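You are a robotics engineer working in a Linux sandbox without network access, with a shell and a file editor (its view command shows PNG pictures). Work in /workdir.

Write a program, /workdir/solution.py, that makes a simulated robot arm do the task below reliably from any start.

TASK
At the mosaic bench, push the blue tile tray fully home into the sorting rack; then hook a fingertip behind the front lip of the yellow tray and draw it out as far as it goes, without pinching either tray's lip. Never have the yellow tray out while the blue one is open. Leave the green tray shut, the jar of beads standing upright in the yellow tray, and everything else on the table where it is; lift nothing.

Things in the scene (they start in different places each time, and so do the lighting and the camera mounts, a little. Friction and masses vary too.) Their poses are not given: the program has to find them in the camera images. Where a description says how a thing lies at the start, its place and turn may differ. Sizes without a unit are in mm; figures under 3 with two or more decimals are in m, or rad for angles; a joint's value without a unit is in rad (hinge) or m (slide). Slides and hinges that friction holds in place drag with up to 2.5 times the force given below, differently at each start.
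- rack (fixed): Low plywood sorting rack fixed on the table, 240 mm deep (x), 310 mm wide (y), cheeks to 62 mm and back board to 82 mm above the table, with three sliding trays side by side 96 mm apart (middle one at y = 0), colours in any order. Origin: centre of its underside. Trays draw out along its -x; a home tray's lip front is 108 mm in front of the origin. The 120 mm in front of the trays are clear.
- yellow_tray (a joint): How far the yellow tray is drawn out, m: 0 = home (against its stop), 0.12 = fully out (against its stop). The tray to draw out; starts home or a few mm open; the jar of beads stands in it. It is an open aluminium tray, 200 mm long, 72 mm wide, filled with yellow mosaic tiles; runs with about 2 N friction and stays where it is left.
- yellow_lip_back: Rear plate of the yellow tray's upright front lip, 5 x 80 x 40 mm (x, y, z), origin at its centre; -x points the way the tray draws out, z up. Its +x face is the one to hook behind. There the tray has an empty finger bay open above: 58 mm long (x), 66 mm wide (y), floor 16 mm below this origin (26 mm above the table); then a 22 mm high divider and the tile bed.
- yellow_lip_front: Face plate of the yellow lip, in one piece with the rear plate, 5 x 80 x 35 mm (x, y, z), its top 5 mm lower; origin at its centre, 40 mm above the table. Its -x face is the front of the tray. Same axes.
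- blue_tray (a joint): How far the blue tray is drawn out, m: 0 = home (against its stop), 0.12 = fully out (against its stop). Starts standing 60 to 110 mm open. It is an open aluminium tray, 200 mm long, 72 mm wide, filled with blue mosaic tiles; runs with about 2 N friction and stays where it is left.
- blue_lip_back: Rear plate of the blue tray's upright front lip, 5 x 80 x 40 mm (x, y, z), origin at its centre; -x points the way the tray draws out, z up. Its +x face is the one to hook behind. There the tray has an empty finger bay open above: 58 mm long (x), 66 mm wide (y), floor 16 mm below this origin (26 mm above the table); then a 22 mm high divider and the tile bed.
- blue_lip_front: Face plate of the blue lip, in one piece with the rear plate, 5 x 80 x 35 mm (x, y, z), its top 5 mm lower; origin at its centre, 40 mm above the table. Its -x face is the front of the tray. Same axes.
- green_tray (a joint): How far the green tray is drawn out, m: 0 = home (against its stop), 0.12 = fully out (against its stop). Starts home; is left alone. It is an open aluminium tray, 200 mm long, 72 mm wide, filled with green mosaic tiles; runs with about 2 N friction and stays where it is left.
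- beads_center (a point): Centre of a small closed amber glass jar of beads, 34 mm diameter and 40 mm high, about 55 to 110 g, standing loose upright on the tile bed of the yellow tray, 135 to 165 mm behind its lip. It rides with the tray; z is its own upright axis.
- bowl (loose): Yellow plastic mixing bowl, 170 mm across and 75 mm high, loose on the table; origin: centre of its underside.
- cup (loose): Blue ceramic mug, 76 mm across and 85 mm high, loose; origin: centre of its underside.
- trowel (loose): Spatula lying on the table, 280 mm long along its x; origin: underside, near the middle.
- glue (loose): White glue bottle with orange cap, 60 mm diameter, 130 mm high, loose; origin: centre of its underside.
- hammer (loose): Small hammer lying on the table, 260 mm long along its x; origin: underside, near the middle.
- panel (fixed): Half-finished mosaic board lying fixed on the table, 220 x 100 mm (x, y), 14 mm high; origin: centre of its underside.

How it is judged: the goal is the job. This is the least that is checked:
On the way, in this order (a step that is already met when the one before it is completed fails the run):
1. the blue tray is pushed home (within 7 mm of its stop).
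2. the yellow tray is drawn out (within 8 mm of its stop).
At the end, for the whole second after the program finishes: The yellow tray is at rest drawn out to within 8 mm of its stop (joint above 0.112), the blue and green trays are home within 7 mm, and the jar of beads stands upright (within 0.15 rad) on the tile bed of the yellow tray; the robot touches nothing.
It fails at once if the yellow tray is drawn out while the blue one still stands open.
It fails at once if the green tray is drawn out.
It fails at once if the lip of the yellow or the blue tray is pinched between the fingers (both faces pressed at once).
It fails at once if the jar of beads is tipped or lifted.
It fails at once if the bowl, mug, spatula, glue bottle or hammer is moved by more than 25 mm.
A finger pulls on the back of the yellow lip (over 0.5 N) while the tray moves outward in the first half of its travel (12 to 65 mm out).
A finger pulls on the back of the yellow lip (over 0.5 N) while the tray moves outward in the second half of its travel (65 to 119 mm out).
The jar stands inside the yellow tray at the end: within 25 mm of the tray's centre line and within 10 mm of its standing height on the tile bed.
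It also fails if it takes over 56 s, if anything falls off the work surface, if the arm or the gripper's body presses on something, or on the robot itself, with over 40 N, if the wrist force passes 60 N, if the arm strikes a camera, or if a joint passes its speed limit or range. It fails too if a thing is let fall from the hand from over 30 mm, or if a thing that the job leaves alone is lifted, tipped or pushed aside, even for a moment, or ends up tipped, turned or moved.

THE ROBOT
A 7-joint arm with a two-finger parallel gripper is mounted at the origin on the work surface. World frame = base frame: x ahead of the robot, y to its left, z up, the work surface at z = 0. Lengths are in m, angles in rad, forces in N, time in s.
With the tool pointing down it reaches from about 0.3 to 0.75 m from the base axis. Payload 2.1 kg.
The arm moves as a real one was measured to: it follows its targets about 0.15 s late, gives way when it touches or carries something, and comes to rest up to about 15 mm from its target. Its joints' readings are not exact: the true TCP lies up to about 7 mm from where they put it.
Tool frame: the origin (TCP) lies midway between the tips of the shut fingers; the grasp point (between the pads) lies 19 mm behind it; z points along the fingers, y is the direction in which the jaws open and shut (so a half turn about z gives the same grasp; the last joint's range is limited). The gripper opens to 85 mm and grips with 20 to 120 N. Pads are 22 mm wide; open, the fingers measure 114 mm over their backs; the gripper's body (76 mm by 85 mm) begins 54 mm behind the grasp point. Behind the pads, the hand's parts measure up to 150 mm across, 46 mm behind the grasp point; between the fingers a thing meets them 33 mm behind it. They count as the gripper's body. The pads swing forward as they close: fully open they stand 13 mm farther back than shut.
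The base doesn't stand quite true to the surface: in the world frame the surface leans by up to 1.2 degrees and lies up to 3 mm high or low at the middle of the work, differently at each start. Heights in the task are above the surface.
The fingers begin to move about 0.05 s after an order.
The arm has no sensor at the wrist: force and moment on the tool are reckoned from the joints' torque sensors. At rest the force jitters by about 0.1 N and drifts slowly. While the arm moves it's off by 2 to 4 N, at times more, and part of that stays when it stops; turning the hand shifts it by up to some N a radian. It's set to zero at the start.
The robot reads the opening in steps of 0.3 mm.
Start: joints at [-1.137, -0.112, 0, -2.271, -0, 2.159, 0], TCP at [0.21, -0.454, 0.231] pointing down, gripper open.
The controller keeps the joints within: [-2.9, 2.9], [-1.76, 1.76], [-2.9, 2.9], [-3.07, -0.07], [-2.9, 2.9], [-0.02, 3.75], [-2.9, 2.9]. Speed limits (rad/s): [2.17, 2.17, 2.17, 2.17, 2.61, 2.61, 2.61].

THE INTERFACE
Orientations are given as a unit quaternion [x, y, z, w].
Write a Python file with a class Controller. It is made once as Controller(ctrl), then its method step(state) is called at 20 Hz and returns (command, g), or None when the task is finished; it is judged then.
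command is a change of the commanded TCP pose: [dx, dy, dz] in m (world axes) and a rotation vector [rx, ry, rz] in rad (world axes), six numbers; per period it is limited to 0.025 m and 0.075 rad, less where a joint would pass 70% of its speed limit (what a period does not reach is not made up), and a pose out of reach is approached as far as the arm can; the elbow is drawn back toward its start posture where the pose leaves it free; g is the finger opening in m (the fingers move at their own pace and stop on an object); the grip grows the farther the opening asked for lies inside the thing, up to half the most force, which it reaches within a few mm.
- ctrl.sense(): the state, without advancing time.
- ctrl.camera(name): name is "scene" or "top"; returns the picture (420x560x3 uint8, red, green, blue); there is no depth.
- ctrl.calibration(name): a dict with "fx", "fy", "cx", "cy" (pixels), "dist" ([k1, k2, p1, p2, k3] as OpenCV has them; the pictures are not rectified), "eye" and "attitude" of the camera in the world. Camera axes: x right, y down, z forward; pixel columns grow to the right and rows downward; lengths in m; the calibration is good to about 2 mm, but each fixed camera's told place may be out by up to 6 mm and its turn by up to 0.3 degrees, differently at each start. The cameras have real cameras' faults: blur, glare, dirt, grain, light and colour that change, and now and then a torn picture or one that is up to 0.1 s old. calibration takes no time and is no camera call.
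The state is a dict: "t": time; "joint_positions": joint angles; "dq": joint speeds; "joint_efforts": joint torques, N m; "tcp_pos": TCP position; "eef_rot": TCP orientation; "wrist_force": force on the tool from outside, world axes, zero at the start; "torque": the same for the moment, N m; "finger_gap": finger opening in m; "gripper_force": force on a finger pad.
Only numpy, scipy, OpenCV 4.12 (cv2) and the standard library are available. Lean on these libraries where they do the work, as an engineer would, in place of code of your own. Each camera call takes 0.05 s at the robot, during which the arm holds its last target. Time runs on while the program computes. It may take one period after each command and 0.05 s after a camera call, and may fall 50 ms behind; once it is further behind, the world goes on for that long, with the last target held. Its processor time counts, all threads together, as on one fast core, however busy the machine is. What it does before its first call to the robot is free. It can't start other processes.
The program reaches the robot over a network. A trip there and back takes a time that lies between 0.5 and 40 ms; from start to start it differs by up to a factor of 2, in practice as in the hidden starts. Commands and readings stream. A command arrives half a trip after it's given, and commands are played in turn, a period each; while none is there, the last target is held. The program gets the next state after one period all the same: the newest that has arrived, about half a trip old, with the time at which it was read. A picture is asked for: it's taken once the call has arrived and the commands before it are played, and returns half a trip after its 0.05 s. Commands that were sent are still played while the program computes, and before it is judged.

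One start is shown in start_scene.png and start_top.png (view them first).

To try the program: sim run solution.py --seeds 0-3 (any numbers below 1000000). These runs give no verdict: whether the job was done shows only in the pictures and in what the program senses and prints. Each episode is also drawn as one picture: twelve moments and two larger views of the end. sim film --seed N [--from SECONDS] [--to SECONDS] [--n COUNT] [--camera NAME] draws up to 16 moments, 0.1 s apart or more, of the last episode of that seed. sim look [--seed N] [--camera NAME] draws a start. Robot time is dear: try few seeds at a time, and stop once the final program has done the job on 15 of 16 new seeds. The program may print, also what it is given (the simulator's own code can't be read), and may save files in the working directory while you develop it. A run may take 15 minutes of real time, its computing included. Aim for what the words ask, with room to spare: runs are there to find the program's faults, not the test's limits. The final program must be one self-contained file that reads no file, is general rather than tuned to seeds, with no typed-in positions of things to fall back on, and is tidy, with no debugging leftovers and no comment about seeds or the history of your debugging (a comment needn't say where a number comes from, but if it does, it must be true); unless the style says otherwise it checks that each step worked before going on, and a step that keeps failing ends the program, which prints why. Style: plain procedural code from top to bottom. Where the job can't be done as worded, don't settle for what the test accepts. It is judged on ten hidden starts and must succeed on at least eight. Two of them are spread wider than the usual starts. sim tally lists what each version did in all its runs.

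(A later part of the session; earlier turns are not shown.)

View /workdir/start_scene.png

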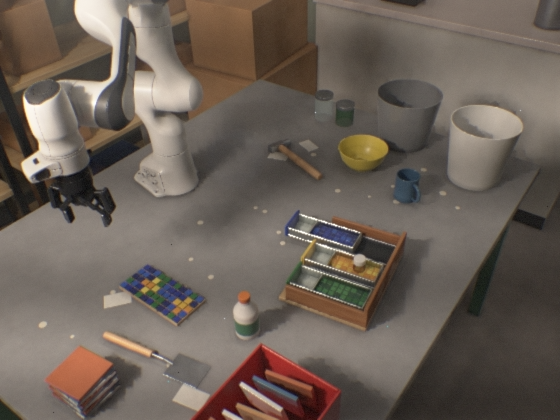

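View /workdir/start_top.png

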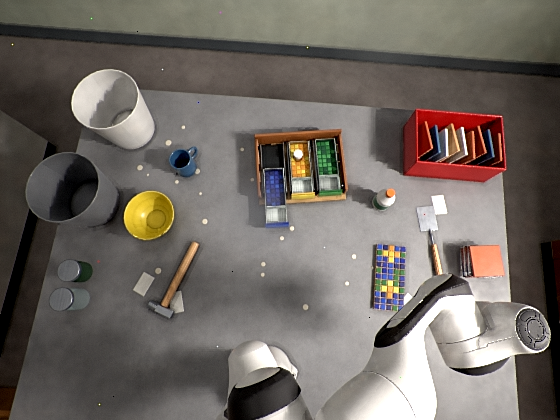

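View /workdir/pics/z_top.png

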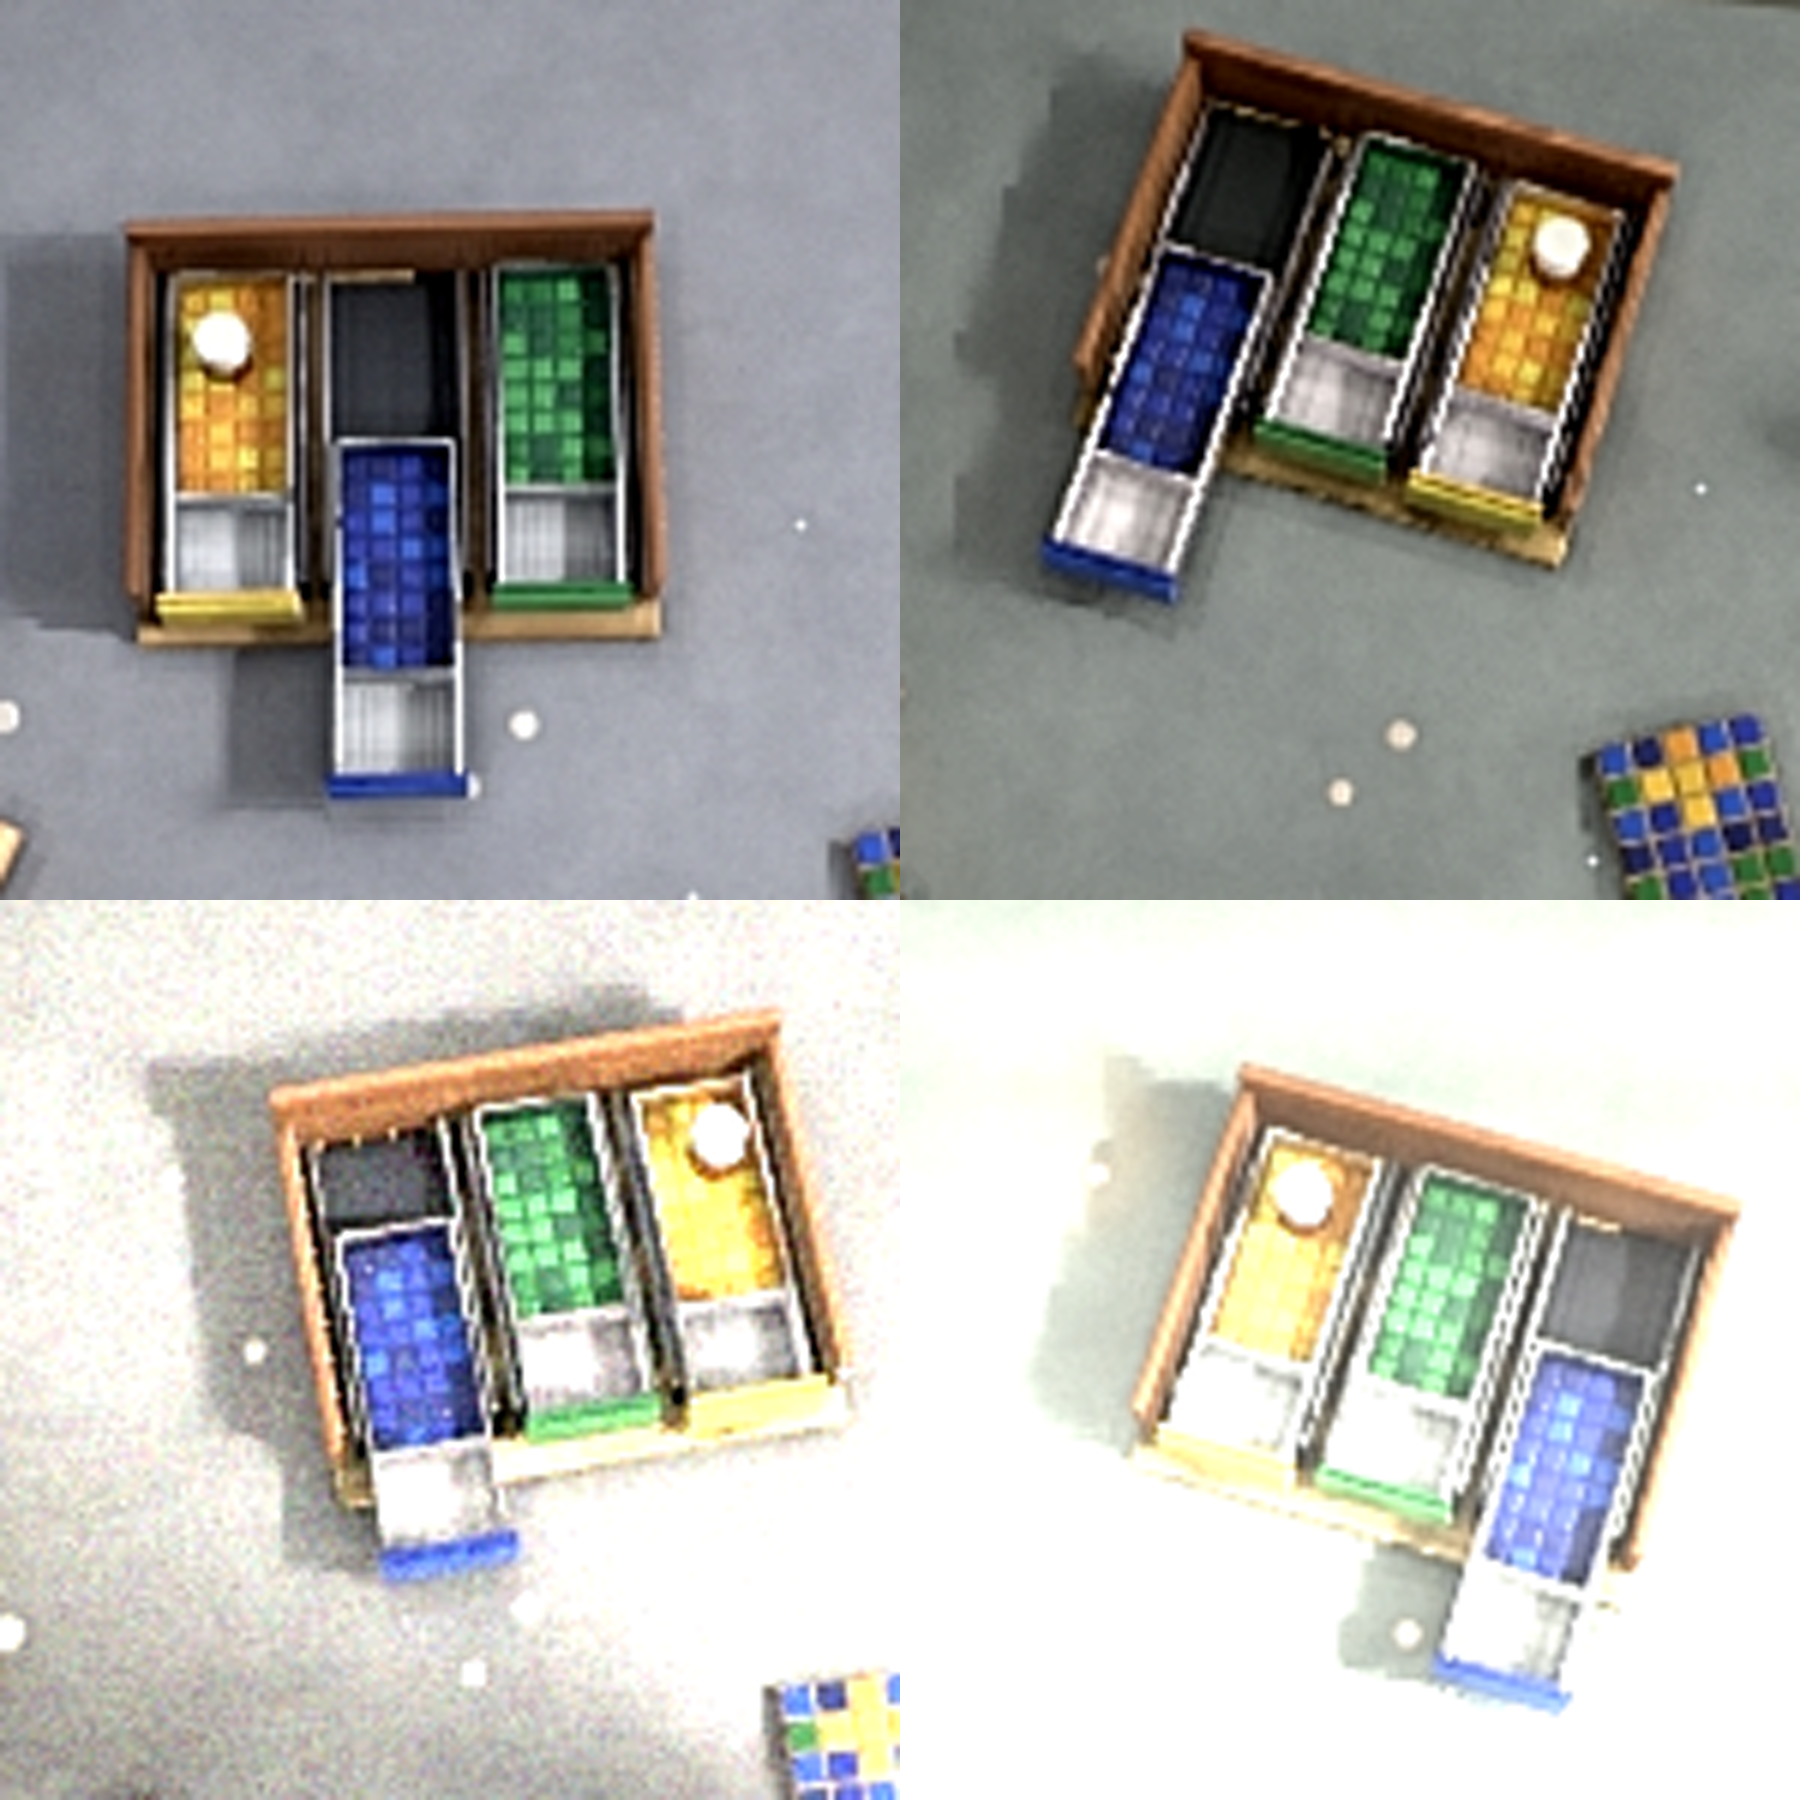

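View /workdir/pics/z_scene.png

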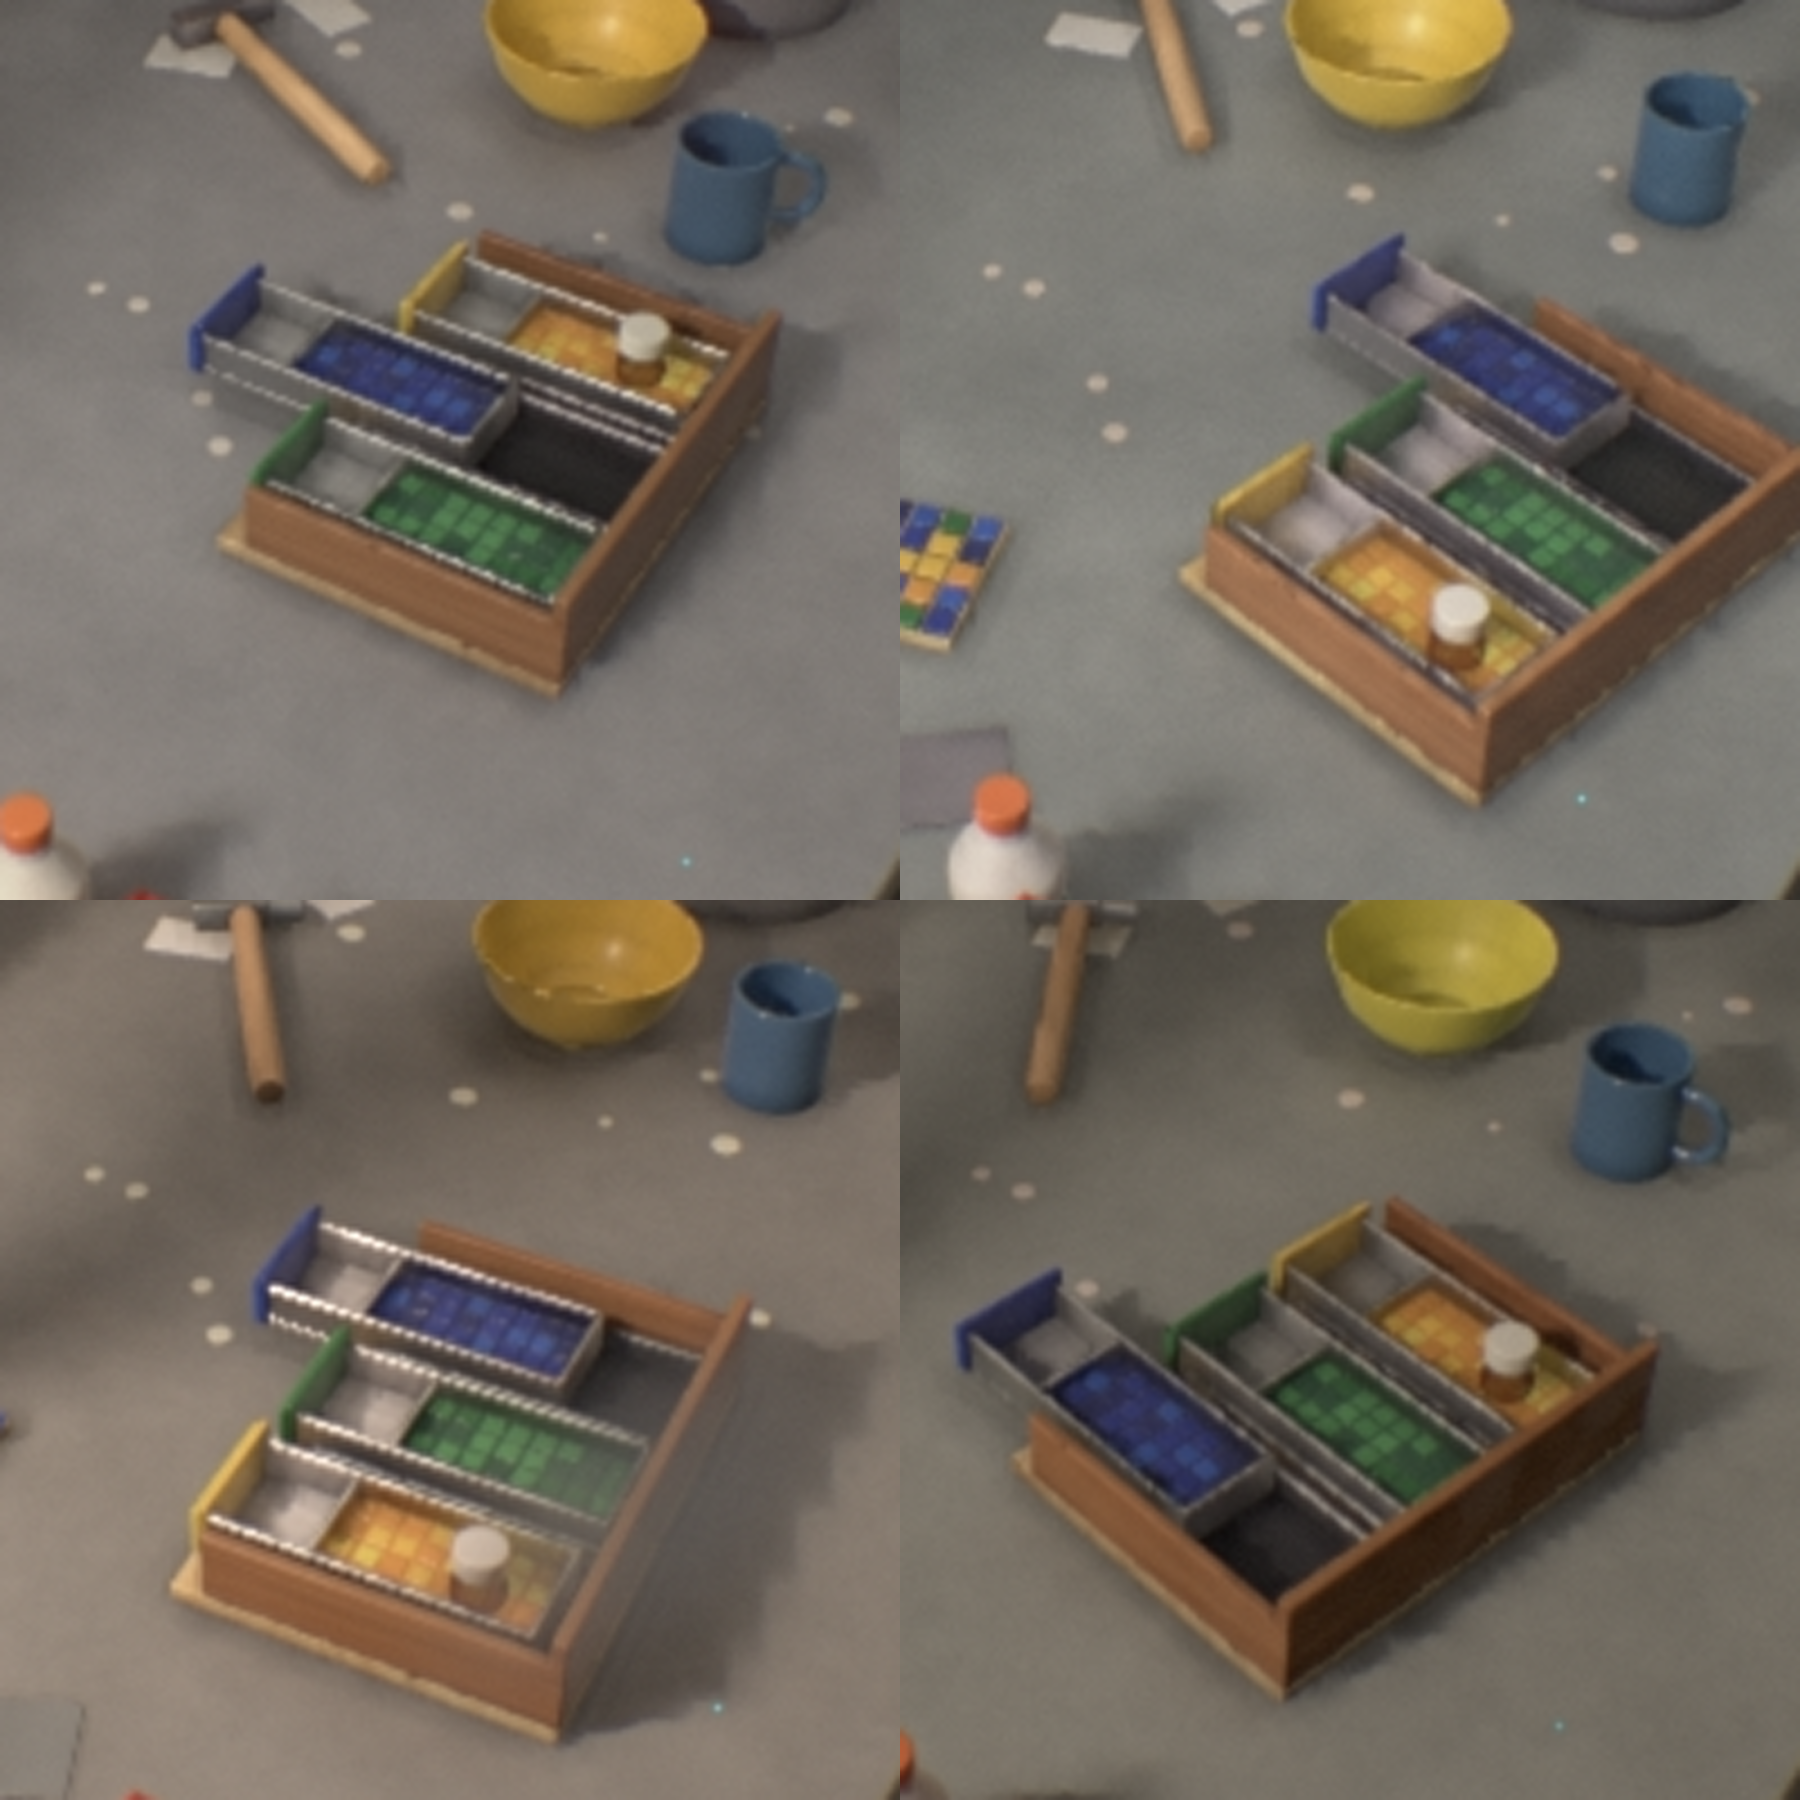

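```bash
cd /workdir; cat > vis.py <<'E'
import itertools

import cv2
import numpy as np
from scipy.ndimage import map_coordinates
from scipy.optimize import least_squares
from scipy.spatial.transform import Rotation

# Rack and trays, in the rack's frame with the trays home (m).
COLOURS = ("blue", "yellow", "green")
HUES = {"blue": 230.0, "yellow": 42.0, "green": 130.0}  # degrees
SLOTS = (-0.096, 0.0, 0.096)
TRAVEL = 0.120
LIP_FRONT, LIP_BACK, BAY_END = -0.108, -0.098, -0.040
BED_START, BED_END, BED_TOP = -0.037, 0.099, 0.038
BAY_FLOOR, WALL_TOP, LIP_TOP = 0.026, 0.052, 0.062


class Failure(Exception):
    """A step that did not work; the message says why."""


# ---------------------------------------------------------------- pictures

def take_view(ctrl, name, count=5):
    """A camera's calibration with a white-balanced median of several pictures."""
    picture = np.median([ctrl.camera(name) for _ in range(count)], axis=0).astype(np.float32)
    pixels = picture[::4, ::4].reshape(-1, 3)
    usable = pixels[(pixels.min(axis=1) > 30) & (pixels.max(axis=1) < 245)]
    if len(usable):
        picture /= np.median(usable / usable.mean(axis=1, keepdims=True), axis=0)
    cal = ctrl.calibration(name)
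    return {
        "picture": picture,
        "eye": np.asarray(cal["eye"], float),
        "to_camera": Rotation.from_quat(cal["attitude"]).inv(),
        "matrix": np.array([[cal["fx"], 0, cal["cx"]], [0, cal["fy"], cal["cy"]], [0, 0, 1.0]]),
        "dist": np.asarray(cal["dist"], float),
    }


def sample(view, image, points):
    """The image's channels at the pixels where the given world points appear."""
    local = view["to_camera"].apply(points - view["eye"])
    uv = cv2.projectPoints(local, np.zeros(3), np.zeros(3), view["matrix"], view["dist"])[0][:, 0]
    return np.stack([map_coordinates(image[..., c], uv.T[::-1], order=1)
                     for c in range(image.shape[2])], axis=-1)


def colour_maps(view):
    """How blue, yellow and green each pixel is, from 0 to 1."""
    smooth = cv2.GaussianBlur(view["picture"], (0, 0), 0.8)
    hue, saturation, value = cv2.split(cv2.cvtColor(smooth, cv2.COLOR_RGB2HSV))
    vivid = np.clip((saturation * value / (value + 15) - 0.08) / 0.2, 0, 1)
    off = [np.abs((hue - HUES[c] + 180) % 360 - 180) for c in COLOURS]
    return np.dstack([vivid * np.clip(2 - o / w, 0, 1) for o, w in zip(off, (18, 12, 25))])


def chroma(view):
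    """Two colour channels that hardly change with light and shade."""
    r, g, b = cv2.split(cv2.GaussianBlur(view["picture"], (0, 0), 0.7))
    return np.dstack([r - g, (r + g) / 2 - b]) / (r + g + b + 60)[..., None]


def to_world(pose, points):
    """Points of the rack's frame in the world; pose is (x, y, yaw)."""
    return Rotation.from_euler("z", pose[2]).apply(points) + [pose[0], pose[1], 0.0]


def level_grid(xs, ys, z):
    return np.stack(np.meshgrid(xs, ys, [z], indexing="ij"), axis=-1).reshape(-1, 3)


# ---------------------------------------------------------------- finding the rack

def search_rack(views):
    """Rough pose, tray slots and openings: where three tile beds lie side by side."""
    cell = 0.006
    xs, ys = np.arange(0.15, 1.0, cell), np.arange(-0.6, 0.6, cell)
    grid = level_grid(xs, ys, BED_TOP)
    plan = np.mean([sample(v, colour_maps(v), grid) for v in views], axis=0)
    plan = plan.reshape(len(xs), len(ys), 3).astype(np.float32)
    size = (len(ys), len(xs))
    bed = (round(0.066 / cell), round((BED_END - BED_START) / cell))
    best = (0.0,)
    for yaw in np.radians(np.arange(-60, 61, 3)):
        turn = cv2.getRotationMatrix2D((size[0] / 2, size[1] / 2), -np.degrees(yaw), 1.0)
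        blue, yellow, green = cv2.split(cv2.blur(cv2.warpAffine(plan, turn, size), bed))
        shifts = np.arange(round(TRAVEL / cell) + 1)
        blues = np.array([np.roll(blue, s, axis=0) for s in shifts])
        layers = (blues.max(axis=0), yellow, green)
        for slots in itertools.permutations(SLOTS):
            score = np.prod([np.roll(layer, -round(y / cell), axis=1)
                             for layer, y in zip(layers, slots)], axis=0)
            _, peak, _, (col, row) = cv2.minMaxLoc(score)
            if peak > best[0]:
                opening = cell * blues[:, row, (col + round(slots[0] / cell)) % size[0]].argmax()
                j, i = cv2.invertAffineTransform(turn) @ [col, row, 1]
                middle = (xs[0] + i * cell, ys[0] + j * cell, yaw)
                x, y, _ = to_world(middle, [-(BED_START + BED_END) / 2, 0, 0])
                best = (peak, np.array([x, y, yaw]), slots, np.array([opening, 0.0, 0.0]))
    print('peak',best[0])
    if best[0] < 0.03:
        raise Failure("no rack with three coloured trays is in view")
    return best[1:]


def rack_boxes(slots, openings):
    """The rack as boxes: (material, tray it moves with or -1, low corner, high corner)."""
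    boxes = [("table", -1, (-1, -1, -0.01), (1, 1, 0)),
             ("base", -1, (-0.12, -0.155, 0), (0.12, 0.155, 0.008)),
             ("runners", -1, (-0.098, -0.145, 0), (0.11, 0.145, 0.02)),
             ("wood", -1, (-0.10, -0.155, 0.008), (0.12, -0.145, 0.062)),
             ("wood", -1, (-0.10, 0.145, 0.008), (0.12, 0.155, 0.062)),
             ("wood", -1, (0.11, -0.155, 0.008), (0.12, 0.155, 0.082))]
    for tray, colour in enumerate(COLOURS):
        parts = [(colour + " lip", (LIP_FRONT, -0.04, 0.0225), (LIP_FRONT + 0.005, 0.04, 0.0575)),
                 (colour + " lip", (LIP_FRONT + 0.005, -0.04, 0.022), (LIP_BACK, 0.04, LIP_TOP)),
                 (colour + " bed", (BED_START, -0.033, BAY_FLOOR), (BED_END, 0.033, BED_TOP)),
                 ("metal", (LIP_BACK, -0.036, 0.022), (BED_END, 0.036, BAY_FLOOR)),
                 ("metal", (LIP_BACK, -0.036, 0.022), (BED_END, -0.033, WALL_TOP)),
                 ("metal", (LIP_BACK, 0.033, 0.022), (BED_END, 0.036, WALL_TOP)),
                 ("metal", (BAY_END, -0.033, 0.022), (BED_START, 0.033, 0.048)),
                 ("metal", (BED_END, -0.036, 0.022), (BED_END + 0.003, 0.036, WALL_TOP))]
        shift = np.array([-openings[tray], slots[tray], 0.0])
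        boxes += [(material, tray, low + shift, high + shift) for material, low, high in parts]
    return boxes


def cast_rays(eye, targets, boxes):
    """Which box each ray from the eye through a target meets first, and where."""
    rays = (targets - eye).astype(np.float32)
    inverse = 1 / np.where(rays == 0, 1e-9, rays).T.copy()
    depths = []
    for _, _, low, high in boxes:
        a, b = (np.float32(corner - eye)[:, None] * inverse for corner in (low, high))
        enter, leave = np.minimum(a, b).max(axis=0), np.maximum(a, b).min(axis=0)
        depths.append(np.where(enter <= leave, enter, np.inf))
    return np.argmin(depths, axis=0), eye + rays * np.min(depths, axis=0)[:, None]


def fit_rack(view, pose, slots, openings, rounds=4):
    """Refine pose and openings by aligning a drawing of the rack with one camera's view."""
    xs, ys = np.arange(-0.26, 0.17, 0.002), np.arange(-0.19, 0.19, 0.002)
    grid, shape = level_grid(xs, ys, BED_TOP), (len(xs), len(ys), 2)
    image = chroma(view)
    for _ in range(rounds):
        boxes = rack_boxes(slots, openings)
        eye = Rotation.from_euler("z", -pose[2]).apply(view["eye"] - [pose[0], pose[1], 0.0])
        hit, points = cast_rays(eye, grid, boxes)
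        material = np.unique([b[0] for b in boxes], return_inverse=True)[1][hit]
        tray = np.array([b[1] for b in boxes])[hit]
        seen = sample(view, image, to_world(pose, points))
        drawing = np.zeros_like(seen)
        for m in np.unique(material):
            drawing[material == m] = np.median(seen[material == m], axis=0)
        drawing = cv2.GaussianBlur(drawing.reshape(shape), (0, 0), 1.5)
        contrast = cv2.morphologyEx(drawing, cv2.MORPH_GRADIENT, np.ones((3, 3))).sum(axis=2)
        edge = np.argsort(-contrast.ravel())[:12000:3]
        # A point beside a tray's edge moves with that tray.
        moves = cv2.dilate(np.uint8(tray + 1).reshape(shape[:2]), np.ones((5, 5))).ravel()[edge]
        points, wanted = points[edge], drawing.reshape(-1, 2)[edge]

        def mismatch(change):
            moved = points - np.r_[0.0, change[3:]][moves, None] * [1, 0, 0]
            return (sample(view, image, to_world(pose + change[:3], moved)) - wanted).ravel()

        fit = least_squares(mismatch, np.zeros(6), loss="soft_l1", f_scale=0.04, max_nfev=6,
                            x_scale=[0.003, 0.003, 0.02, 0.003, 0.003, 0.003],
                            jac=lambda c: approx_fprime(c, mismatch, 3e-4))
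        pose, openings = pose + fit.x[:3], openings + fit.x[3:]
    quality = 1 - np.mean(fit.fun ** 2) / np.mean((fit.fun + wanted.ravel()).reshape(-1, 2).var(axis=0))
    view['dbg']=(seen.reshape(shape),drawing)
    return pose, openings, quality
from scipy.optimize import approx_fprime
E
cat > tv.py <<'E'
import pickle,glob,time,sys,cv2,numpy as np
import importlib
V=importlib.import_module(sys.argv[1] if len(sys.argv)>1 else 'vis')
np.set_printoptions(precision=1,suppress=True,linewidth=150)
class C:
    def __init__(s,d): s.d=d;s.k=0
    def camera(s,n): s.k+=1; return s.d['img'][n][s.k%5]
    def calibration(s,n): return s.d['cal'][n]
def overlay(v,pose,slots,op,S=6):
    pr=lambda P:cv2.projectPoints(v['to_camera'].apply(V.to_world(pose,np.array(P,float))-v['eye']),np.zeros(3),np.zeros(3),v['matrix'],v['dist'])[0][:,0]
    c=pr([[-.04,0,.04]])[0].astype(int); r=60 if v['matrix'][0,0]<400 else 90; S=600/(2*r)
    im=cv2.resize(np.clip(v['picture'][c[1]-r:c[1]+r,c[0]-r:c[0]+r,::-1],0,255).astype(np.uint8),(600,600),interpolation=cv2.INTER_CUBIC)
    for m,t,l,h in V.rack_boxes(slots,op)[1:]:
        if m in('metal','runners'):continue
        q=(pr([[l[0],l[1],h[2]],[h[0],l[1],h[2]],[h[0],h[1],h[2]],[l[0],h[1],h[2]]])-c+r+.5)*S-.5
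        cv2.polylines(im,[np.int32(q*16)],True,(255,255,0),1,cv2.LINE_AA,4)
    return im
if __name__=='__main__':
  ims=[]
  for f in sorted(glob.glob('data/*.pkl')):
    c=C(pickle.load(open(f,'rb'))); t=time.process_time()
    vs=[V.take_view(c,n) for n in('top','scene')]
    pose,slots,op=V.search_rack(vs); t1=time.process_time()
    print(f,pose*1e3,slots,op*1e3,'%.2f'%(t1-t))
    for v in vs:
        p,o,q=V.fit_rack(v,pose,slots,op); print('    ',p*1e3,o*1e3,'%.2f'%q,'%.2f'%(time.process_time()-t1)); ims.append(overlay(v,p,slots,o))
  cv2.imwrite('pics/ov.png',np.vstack([np.hstack([ims[2*i+k] for i in (2,4,11)]) for k in(0,1)]))
E
python3 tv.py
```

View /workdir/pics/ov.png

```text
peak 0.37213701009750366
data/000.pkl [ 607.9  -73.4 -314.2] (-0.096, 0.0, 0.096) [60.  0.  0.] 0.32
     [ 609.1  -80.1 -252.1] [63.1  2.5 -3.2] 0.84 1.38
     [ 598.6  -70.4 -241. ] [69.4  7.8 -1.1] 0.85 2.56
peak 0.6486008763313293
data/001.pkl [695.8  37.7 209.4] (0.096, -0.096, 0.0) [84.  0.  0.] 0.38
     [691.6  35.8 226. ] [81.2  6.8 -0.7] 0.87 0.98
     [700.   25.4 218.6] [84.1  5.2  0.1] 0.79 2.13
peak 0.5575636625289917
data/002.pkl [635.  42.   0.] (0.0, 0.096, -0.096) [108.   0.   0.] 0.37
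     [633.3  37.8  41.5] [107.1   1.   -2.6] 0.88 1.14
     [631.3  38.4  55.2] [105.2  -0.1   0.9] 0.83 2.04
peak 0.5036702156066895
data/003.pkl [ 625.5 -108.7 -209.4] (0.096, 0.0, -0.096) [90.  0.  0.] 0.37
     [ 624.7 -113.7 -206.3] [82.4  4.7 -3.3] 0.85 1.12
     [ 617.4 -108.7 -204. ] [85.8  6.3 -6.4] 0.82 2.39
peak 0.4199422597885132
data/004.pkl [ 723.4    5.5 -209.4] (0.096, -0.096, 0.0) [108.   0.   0.] 0.35
     [ 719.2    0.7 -212.8] [102.7   1.5  -3. ] 0.81 1.06
     [ 718.2    9.3 -215.1] [108.1   5.8  -6.6] 0.82 2.24
peak 0.5586646795272827
data/005.pkl [ 643.8  137.7 -104.7] (-0.096, 0.0, 0.096) [72.  0.  0.] 0.37
     [ 644.7  132.1 -120.1] [71.   5.9  0.1] 0.89 0.87
     [641.  130.9 -99.1] [74.6  7.5 -1.1] 0.79 1.87
peak 0.5375645160675049
data/006.pkl [ 697.2  -42.9 -104.7] (0.096, 0.0, -0.096) [72.  0.  0.] 0.39
     [691.6 -48.2 -58.7] [62.3 -3.6 -4.9] 0.83 0.87
     [694.6 -46.1 -62.2] [66.6  1.2 -3.1] 0.87 1.92
peak 0.45515432953834534
data/007.pkl [ 683.3   31.6 -157.1] (0.0, 0.096, -0.096) [90.  0.  0.] 0.39
     [ 682.5   28.2 -135.1] [88.9 -3.3 -3.3] 0.87 0.92
     [ 677.7   37.1 -132.2] [89.1 -0.7 -4.7] 0.83 1.96
peak 0.5532557368278503
data/008.pkl [690.4  -0.1 157.1] (0.096, 0.0, -0.096) [66.  0.  0.] 0.35
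     [685.4  -3.5 142.9] [65.  -0.1 -2.5] 0.84 1.25
     [695.3  -9.6 147.3] [64.7  1.1 -1.5] 0.80 2.43
peak 0.282999724149704
data/009.pkl [674.3 -60.9  52.4] (0.096, -0.096, 0.0) [72.  0.  0.] 0.34
     [673.7 -65.7 140.6] [59.3  4.1 -3.9] 0.79 0.96
     [667.8 -61.3 126.9] [68.2  8.1 -0.2] 0.72 1.99
peak 0.4685983955860138
data/010.pkl [629.6  38.9 157.1] (0.0, -0.096, 0.096) [78.  0.  0.] 0.36
     [625.   32.7 147.4] [73.1 -0.4 -3.2] 0.87 1.14
     [629.5  42.6 147.2] [77.5  1.4  0.3] 0.86 2.16
peak 0.40964895486831665
data/011.pkl [ 633.3  -42.9 -209.4] (-0.096, 0.096, 0.0) [90.  0.  0.] 0.36
     [ 632.1  -42.6 -234. ] [85.   2.6 -2.3] 0.81 0.97
     [ 632.4  -48.7 -233.4] [86.1  1.2 -4. ] 0.83 2.13
```

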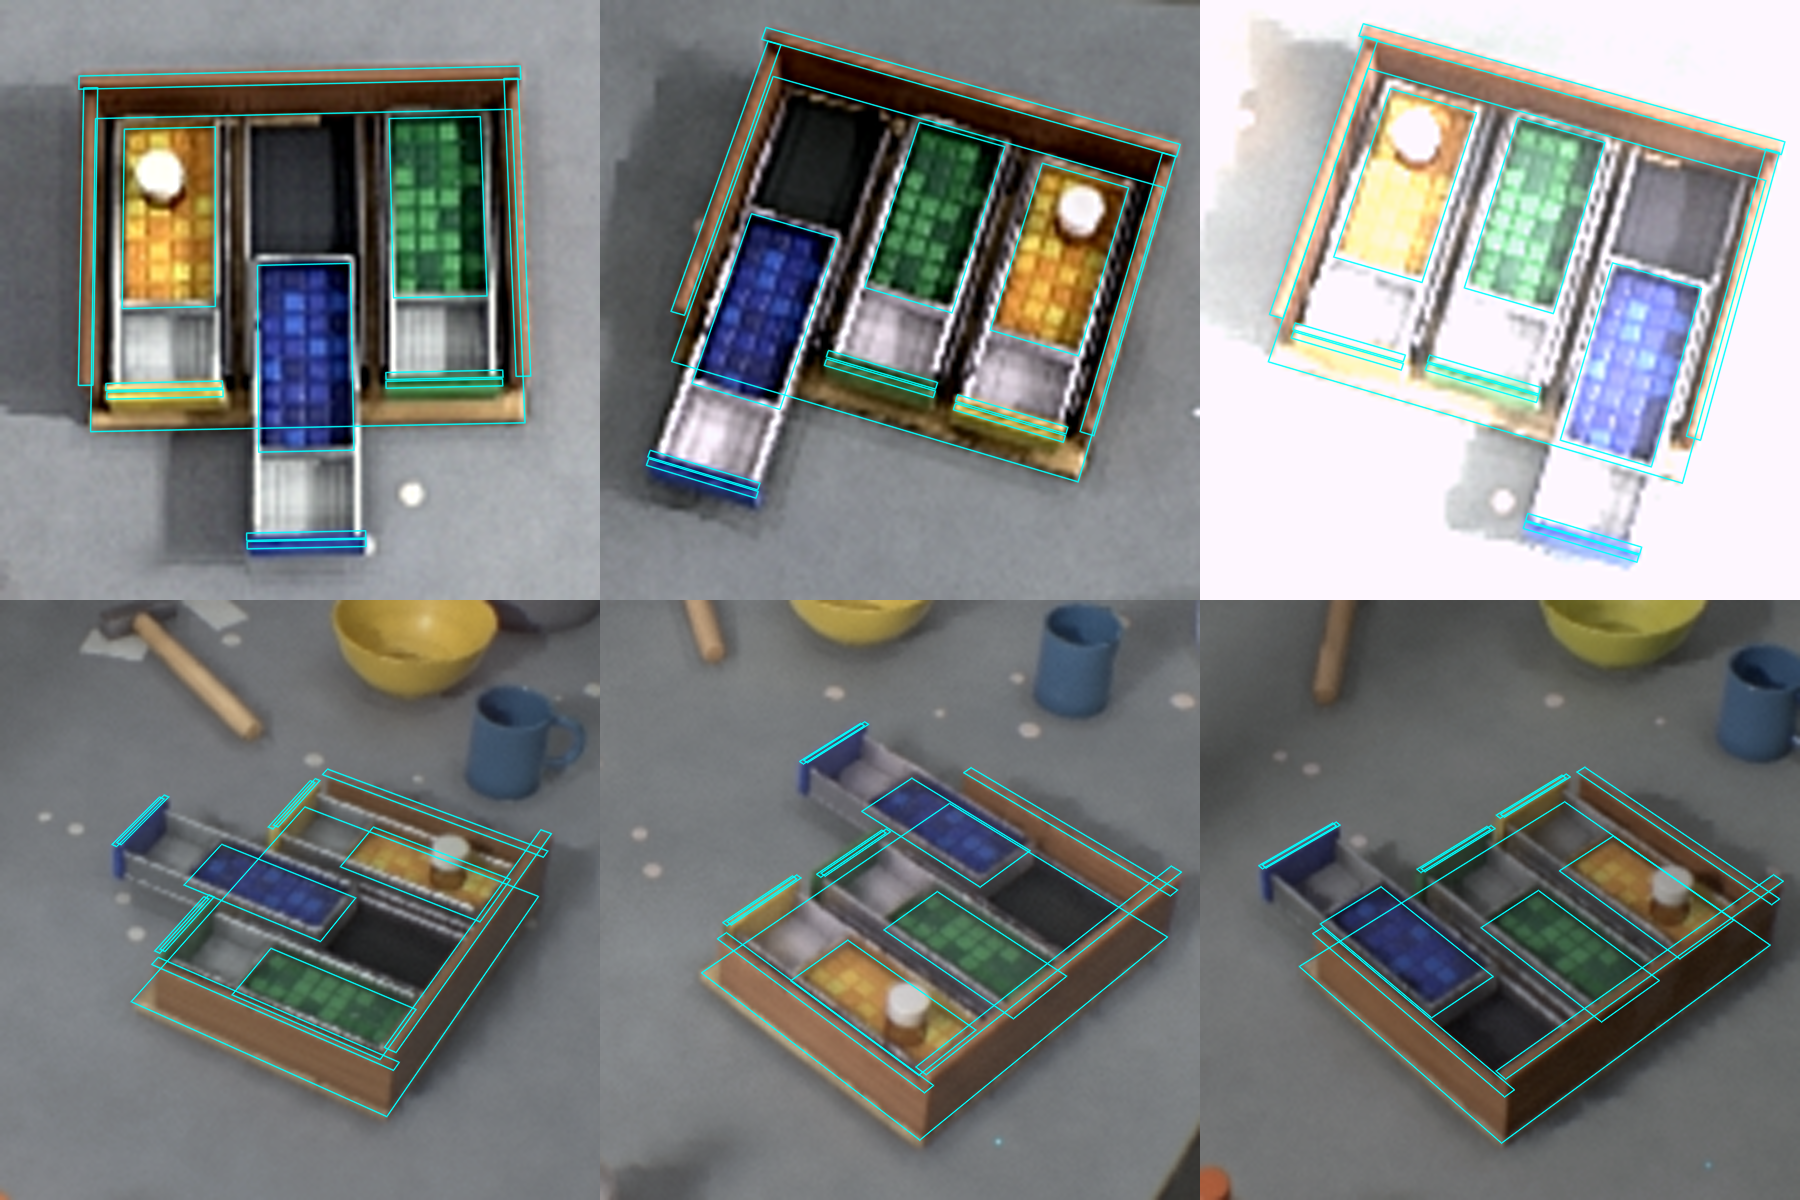

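```bash
cd /workdir; cat > tune.py <<'E'
import pickle,glob,cv2,numpy as np,vis as V
from tv import C
from scipy.spatial.transform import Rotation
from multiprocessing import Pool
cv2.setNumThreads(1)
G=dict(yo=.153,yi=.143,cf=-.1,b0=.107,b1=.117,bt=.008,bs=-.037,be=.099,bz=.038,wt=.052,rz=.02,bw=.033)
def mk(G):
  def rack_boxes(slots,openings):
    g=type('g',(),G)
    boxes = [("table", -1, (-1, -1, -0.01), (1, 1, 0)),
             ("base", -1, (-0.12, -0.155, 0), (0.12, 0.155, g.bt)),
             ("runners", -1, (-0.098, -g.yi, 0), (g.b0, g.yi, g.rz)),
             ("wood", -1, (g.cf, -g.yo, g.bt), (g.b1, -g.yi, 0.062)),
             ("wood", -1, (g.cf, g.yi, g.bt), (g.b1, g.yo, 0.062)),
             ("wood", -1, (g.b0, -g.yo, g.bt), (g.b1, g.yo, 0.082))]
    for tray, colour in enumerate(V.COLOURS):
        parts = [(colour + " lip", (-.108, -0.04, 0.0225), (-.103, 0.04, 0.0575)),
                 (colour + " lip", (-.103, -0.04, 0.022), (-.098, 0.04, .062)),
                 (colour + " bed", (g.bs, -g.bw, .026), (g.be, g.bw, g.bz)),
                 ("metal", (-.098, -0.036, 0.022), (g.be, 0.036, .026)),
                 ("metal", (-.098, -0.036, 0.022), (g.be, -0.033, g.wt)),
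                 ("metal", (-.098, 0.033, 0.022), (g.be, 0.036, g.wt)),
                 ("metal", (-.04, -0.033, 0.022), (g.bs, 0.033, 0.048)),
                 ("metal", (g.be, -0.036, 0.022), (g.be + 0.003, 0.036, g.wt))]
        shift = np.array([-openings[tray], slots[tray], 0.0])
        boxes += [(m, tray, low + shift, high + shift) for m, low, high in parts]
    return boxes
  return rack_boxes
S=[]
for f in sorted(glob.glob('data/*.pkl')):
    c=C(pickle.load(open(f,'rb')));vs=[V.take_view(c,n) for n in('top','scene')]
    pose,slots,op=V.search_rack(vs)
    for v in vs:S.append([v,pose,slots,op])
xs, ys = np.arange(-0.26, 0.17, 0.002), np.arange(-0.19, 0.19, 0.002)
grid=V.level_grid(xs,ys,.038); grid[:,:2]+=np.random.default_rng(0).uniform(-.001,.001,(len(grid),2))
def job(a):
    i,G,pose,op=a; v,_,slots,_=S[i]; V.rack_boxes=mk(G)
    pose,op,q=V.fit_rack(v,pose,slots,op,3)
    eye = Rotation.from_euler("z", -pose[2]).apply(v["eye"] - [pose[0], pose[1], 0.0])
    seen=V.sample(v,V.chroma(v),V.to_world(pose,grid))
    def cost(G):
        b=mk(G)(slots,op);hit,_=V.cast_rays(eye,grid,b);mat=np.unique([x[0] for x in b],return_inverse=True)[1][hit]
        d=np.zeros_like(seen)
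        for m in np.unique(mat):d[mat==m]=seen[mat==m].mean(0)
        d=cv2.GaussianBlur(d.reshape(len(xs),len(ys),2),(0,0),1.5).reshape(-1,2)
        return ((d-seen)**2).sum()/((seen-seen.mean(0))**2).sum()
    return pose,op,q,np.array([[cost({**G,k:G[k]+s}) for s in(-.002,0,.002)] for k in G])
with Pool(4) as P:
  for it in range(7):
    r=P.map(job,[(i,G,s[1],s[3]) for i,s in enumerate(S)])
    for s,x in zip(S,r): s[1],s[3]=x[:2]
    c=np.mean([x[3] for x in r],0)
    for k,(a,b,d) in zip(list(G),c): G[k]+=float(np.clip(.7*.002*(a-d)/2/max(a+d-2*b,1e-5),-.002,.002))
    print(c[0,1],{k:round(x*1e3,1) for k,x in G.items()},'green',np.round([np.mean([x[1][2] for x in r[k::2]])*1e3 for k in(0,1)],1),np.round([np.std([x[1][2] for x in r[k::2]])*1e3 for k in(0,1)],1),flush=True)
E
OMP_NUM_THREADS=1 python3 tune.py | grep -v peak
```

```text
0.116377585 {'yo': 153.7, 'yi': 145.0, 'cf': -99.4, 'b0': 107.5, 'b1': 116.4, 'bt': 9.5, 'bs': -36.8, 'be': 98.6, 'bz': 40.0, 'wt': 51.8, 'rz': 22.0, 'bw': 33.7} green [ 0.1 -2.4] [1.1 4. ]
0.111508556 {'yo': 153.8, 'yi': 145.4, 'cf': -99.3, 'b0': 107.6, 'b1': 116.1, 'bt': 11.5, 'bs': -36.3, 'be': 98.3, 'bz': 42.0, 'wt': 51.8, 'rz': 21.7, 'bw': 34.4} green [-0.  -3.3] [1.  8.5]
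0.11062023 {'yo': 153.8, 'yi': 145.5, 'cf': -99.4, 'b0': 107.6, 'b1': 116.0, 'bt': 11.6, 'bs': -35.8, 'be': 98.1, 'bz': 43.2, 'wt': 51.8, 'rz': 21.4, 'bw': 33.7} green [-0.  -4.9] [ 1.2 13.1]
0.112075396 {'yo': 153.9, 'yi': 145.6, 'cf': -99.4, 'b0': 107.6, 'b1': 115.9, 'bt': 11.7, 'bs': -35.5, 'be': 97.8, 'bz': 43.6, 'wt': 51.8, 'rz': 21.0, 'bw': 31.7} green [ 0.  -7.3] [ 1.2 18. ]
0.11260874 {'yo': 153.9, 'yi': 145.6, 'cf': -99.5, 'b0': 107.5, 'b1': 115.9, 'bt': 11.2, 'bs': -35.3, 'be': 97.7, 'bz': 44.7, 'wt': 51.8, 'rz': 20.6, 'bw': 32.1} green [ 0.3 -9.7] [ 1.1 23.6]
0.11294811 {'yo': 153.9, 'yi': 145.7, 'cf': -99.5, 'b0': 107.6, 'b1': 115.9, 'bt': 10.9, 'bs': -35.0, 'be': 97.6, 'bz': 44.8, 'wt': 51.9, 'rz': 20.6, 'bw': 32.3} green [  0.2 -12.9] [ 1.4 30.3]
0.1130841 {'yo': 154.0, 'yi': 145.6, 'cf': -99.5, 'b0': 107.6, 'b1': 115.9, 'bt': 10.9, 'bs': -34.8, 'be': 97.6, 'bz': 45.0, 'wt': 52.0, 'rz': 20.5, 'bw': 32.3} green [  0.4 -15.7] [ 1.2 36.6]
```

```bash
cd /workdir; python3 - <<'E'
s=open('vis.py').read()
s=s.replace("-0.037, 0.099, 0.038","-0.035, 0.098, 0.044")
a=s.index('             ("base"');b=s.index("    for tray, colour in enumerate")
s=s[:a]+'''             ("base", -1, (-0.12, -0.155, 0), (0.12, 0.155, 0.011)),
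             ("runners", -1, (-0.098, -0.146, 0), (0.108, 0.146, 0.02)),
             ("wood", -1, (-0.10, -0.154, 0.011), (0.116, -0.146, 0.062)),
             ("wood", -1, (-0.10, 0.146, 0.011), (0.116, 0.154, 0.062)),
             ("wood", -1, (0.108, -0.154, 0.011), (0.116, 0.154, 0.082))]
'''+s[b:]
s=s.replace('''        # A point beside a tray's edge moves with that tray.
        moves = cv2.dilate(np.uint8(tray + 1).reshape(shape[:2]), np.ones((5, 5))).ravel()[edge]
''','''        # An edge beside a tray moves with that tray, unless it is the wood's outline.
        wood = np.array([b[0] == "wood" for b in boxes])[hit]
        near_tray, near_wood = (cv2.dilate(np.uint8(m).reshape(shape[:2]), np.ones((7, 7))).ravel()
                                for m in (tray + 1, wood))
        moves = np.where(near_wood, 0, np.where(tray < 0, near_tray, tray + 1))[edge]
''')
open('vis.py','w').write(s)
E
sed -i 's/V.fit_rack(v,pose,slots,op); print/V.fit_rack(v,pose,slots,op); p2,o2,_=V.fit_rack(v,p,slots,o,6); print("   more",(p2-p)*1e3,(o2-o)*1e3,end=""); print/' tv.py; OMP_NUM_THREADS=1 python3 tv.py
```

```text
peak 0.44478750228881836
data/000.pkl [ 609.6  -77.3 -261.8] (-0.096, 0.0, 0.096) [66.  0.  0.] 0.23
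   more [0.  0.1 0.3] [ 0.3  0.2 -0.5]     [ 611.6  -81.  -252.6] [66.   5.3 -1.1] 0.83 1.05
   more [ 0.4 -0.4  0.8] [  0.9 -11.6  -0.2]     [ 601.5  -71.6 -243.3] [ 71.2 -34.2   4.8] 0.77 2.29
peak 0.6618792414665222
data/001.pkl [696.5  31.8 209.4] (0.096, -0.096, 0.0) [84.  0.  0.] 0.22
   more [-0.   0.  -0.3] [ 0.1 -0.   0. ]     [692.3  35.9 226.9] [82.6  8.4 -1.4] 0.87 1.26
   more [-0.  -0.   0.7] [ 0.1 -0.3  0.3]     [702.   26.4 216.1] [86.3  7.8  1.2] 0.82 2.41
peak 0.6418176889419556
data/002.pkl [638.5  39.3  52.4] (0.0, 0.096, -0.096) [114.   0.   0.] 0.23
   more [ 0.   0.1 -0.9] [ 0.1  0.1 -0.2]     [637.1  37.9  39.7] [110.8   4.8   0.8] 0.90 1.27
   more [-0.1 -0.   0.5] [-0.4 -0.7  0.6]     [633.   38.4  52.1] [107.    1.7  -0. ] 0.87 2.45
peak 0.5768702626228333
data/003.pkl [ 625.  -108.6 -209.4] (0.096, 0.0, -0.096) [84.  0.  0.] 0.24
   more [ 0.  -0.1  2.7] [ 0.1 -0.3 -0.1]     [ 628.  -114.4 -210. ] [86.3  8.3 -0.7] 0.85 1.16
   more [-0.  -0.  -0.3] [ 0.2 -1.1  0.7]     [ 620.4 -109.4 -201.8] [87.8  9.4  0.2] 0.85 2.26
peak 0.49484163522720337
data/004.pkl [ 722.9    5.6 -209.4] (0.096, -0.096, 0.0) [108.   0.   0.] 0.23
   more [ 0.  -0.   0.5] [-0.6  0.2 -0. ]     [ 721.6    0.2 -213.9] [105.9   4.1  -2. ] 0.82 1.14
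   more [ 0.1 -0.   1.1] [-0.5  0.4  0.1]     [ 721.5    8.2 -212.8] [111.    9.    2.8] 0.85 2.30
peak 0.6335355043411255
data/005.pkl [ 642.6  131.8 -104.7] (-0.096, 0.0, 0.096) [72.  0.  0.] 0.23
   more [0.  0.  1.1] [-0.2 -0.3  0.3]     [ 645.7  131.6 -117.6] [74.   7.7  0. ] 0.89 1.08
   more [ 0.   0.  -0.5] [0.4 0.3 0.4]     [ 642.7  131.  -101.6] [74.7  8.7  2.3] 0.85 2.21
peak 0.6263589859008789
data/006.pkl [694.5 -48.    0. ] (0.096, 0.0, -0.096) [60.  0.  0.] 0.24
   more [ 0.4 -0.1  0.3] [-0.   0.3  0.4]     [694.8 -48.3 -60. ] [66.7  2.2 -1.7] 0.82 1.07
   more [-0.1  0.1  0.5] [0.  0.7 0. ]     [696.8 -46.4 -62.9] [68.5  3.   0.8] 0.90 2.09
peak 0.5488488078117371
data/007.pkl [ 688.7   30.7 -157.1] (0.0, 0.096, -0.096) [96.  0.  0.] 0.24
   more [ 0.   0.1 -1. ] [-0.  -0.1 -0.2]     [ 686.1   27.6 -135.8] [93.6  2.7  1.2] 0.84 1.26
   more [-0.1  0.   0.7] [-0.4 -0.2  0.6]     [ 681.1   36.7 -133.7] [92.1  2.5  0.5] 0.85 2.42
peak 0.5473685264587402
data/008.pkl [690.9  -6.1 157.1] (0.096, 0.0, -0.096) [60.  0.  0.] 0.24
   more [-1.1 -0.2  1.5] [-1.9 -1.5 -0.8]     [689.   -3.  141.1] [69.6  4.8 -0.2] 0.84 1.05
   more [-0.3 -0.1 -0.5] [-0.6 -0.6  0.2]     [697.5  -9.8 142.9] [66.9  3.8 -0.5] 0.83 2.10
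peak 0.3363555371761322
data/009.pkl [671.5 -62.4 104.7] (0.096, -0.096, 0.0) [66.  0.  0.] 0.23
   more [0.2 0.1 0.1] [-0.1 -1.   0.1]     [675.3 -65.1 136.6] [62.3  5.5 -3.2] 0.80 1.15
   more [-0.1 -0.1  0.5] [-0.4 -0.5 -0.3]     [671.3 -61.5 129.2] [71.5 11.8  3.8] 0.72 2.23
peak 0.5359228253364563
data/010.pkl [629.1  38.8 157.1] (0.0, -0.096, 0.096) [72.  0.  0.] 0.27
   more [-0.1  0.  -0.4] [-0.4  1.3 -0. ]     [628.2  33.6 149.7] [76.9  2.2 -0.2] 0.87 1.38
   more [-0.1 -0.1 -1.6] [-0.2 -0.4  0. ]     [632.5  42.1 146.2] [79.3  4.1  3.3] 0.86 2.51
peak 0.4420376420021057
data/011.pkl [ 638.7  -44.  -209.4] (-0.096, 0.096, 0.0) [90.  0.  0.] 0.24
   more [-0.   0.1 -1. ] [-0.8  0.5 -0.6]     [ 636.5  -43.4 -234.5] [90.5  7.9  2.9] 0.81 1.26
   more [0.  0.  0.6] [-0.2  0.4  0.2]     [ 634.6  -49.6 -232.9] [87.   3.3 -1.1] 0.87 2.57
```

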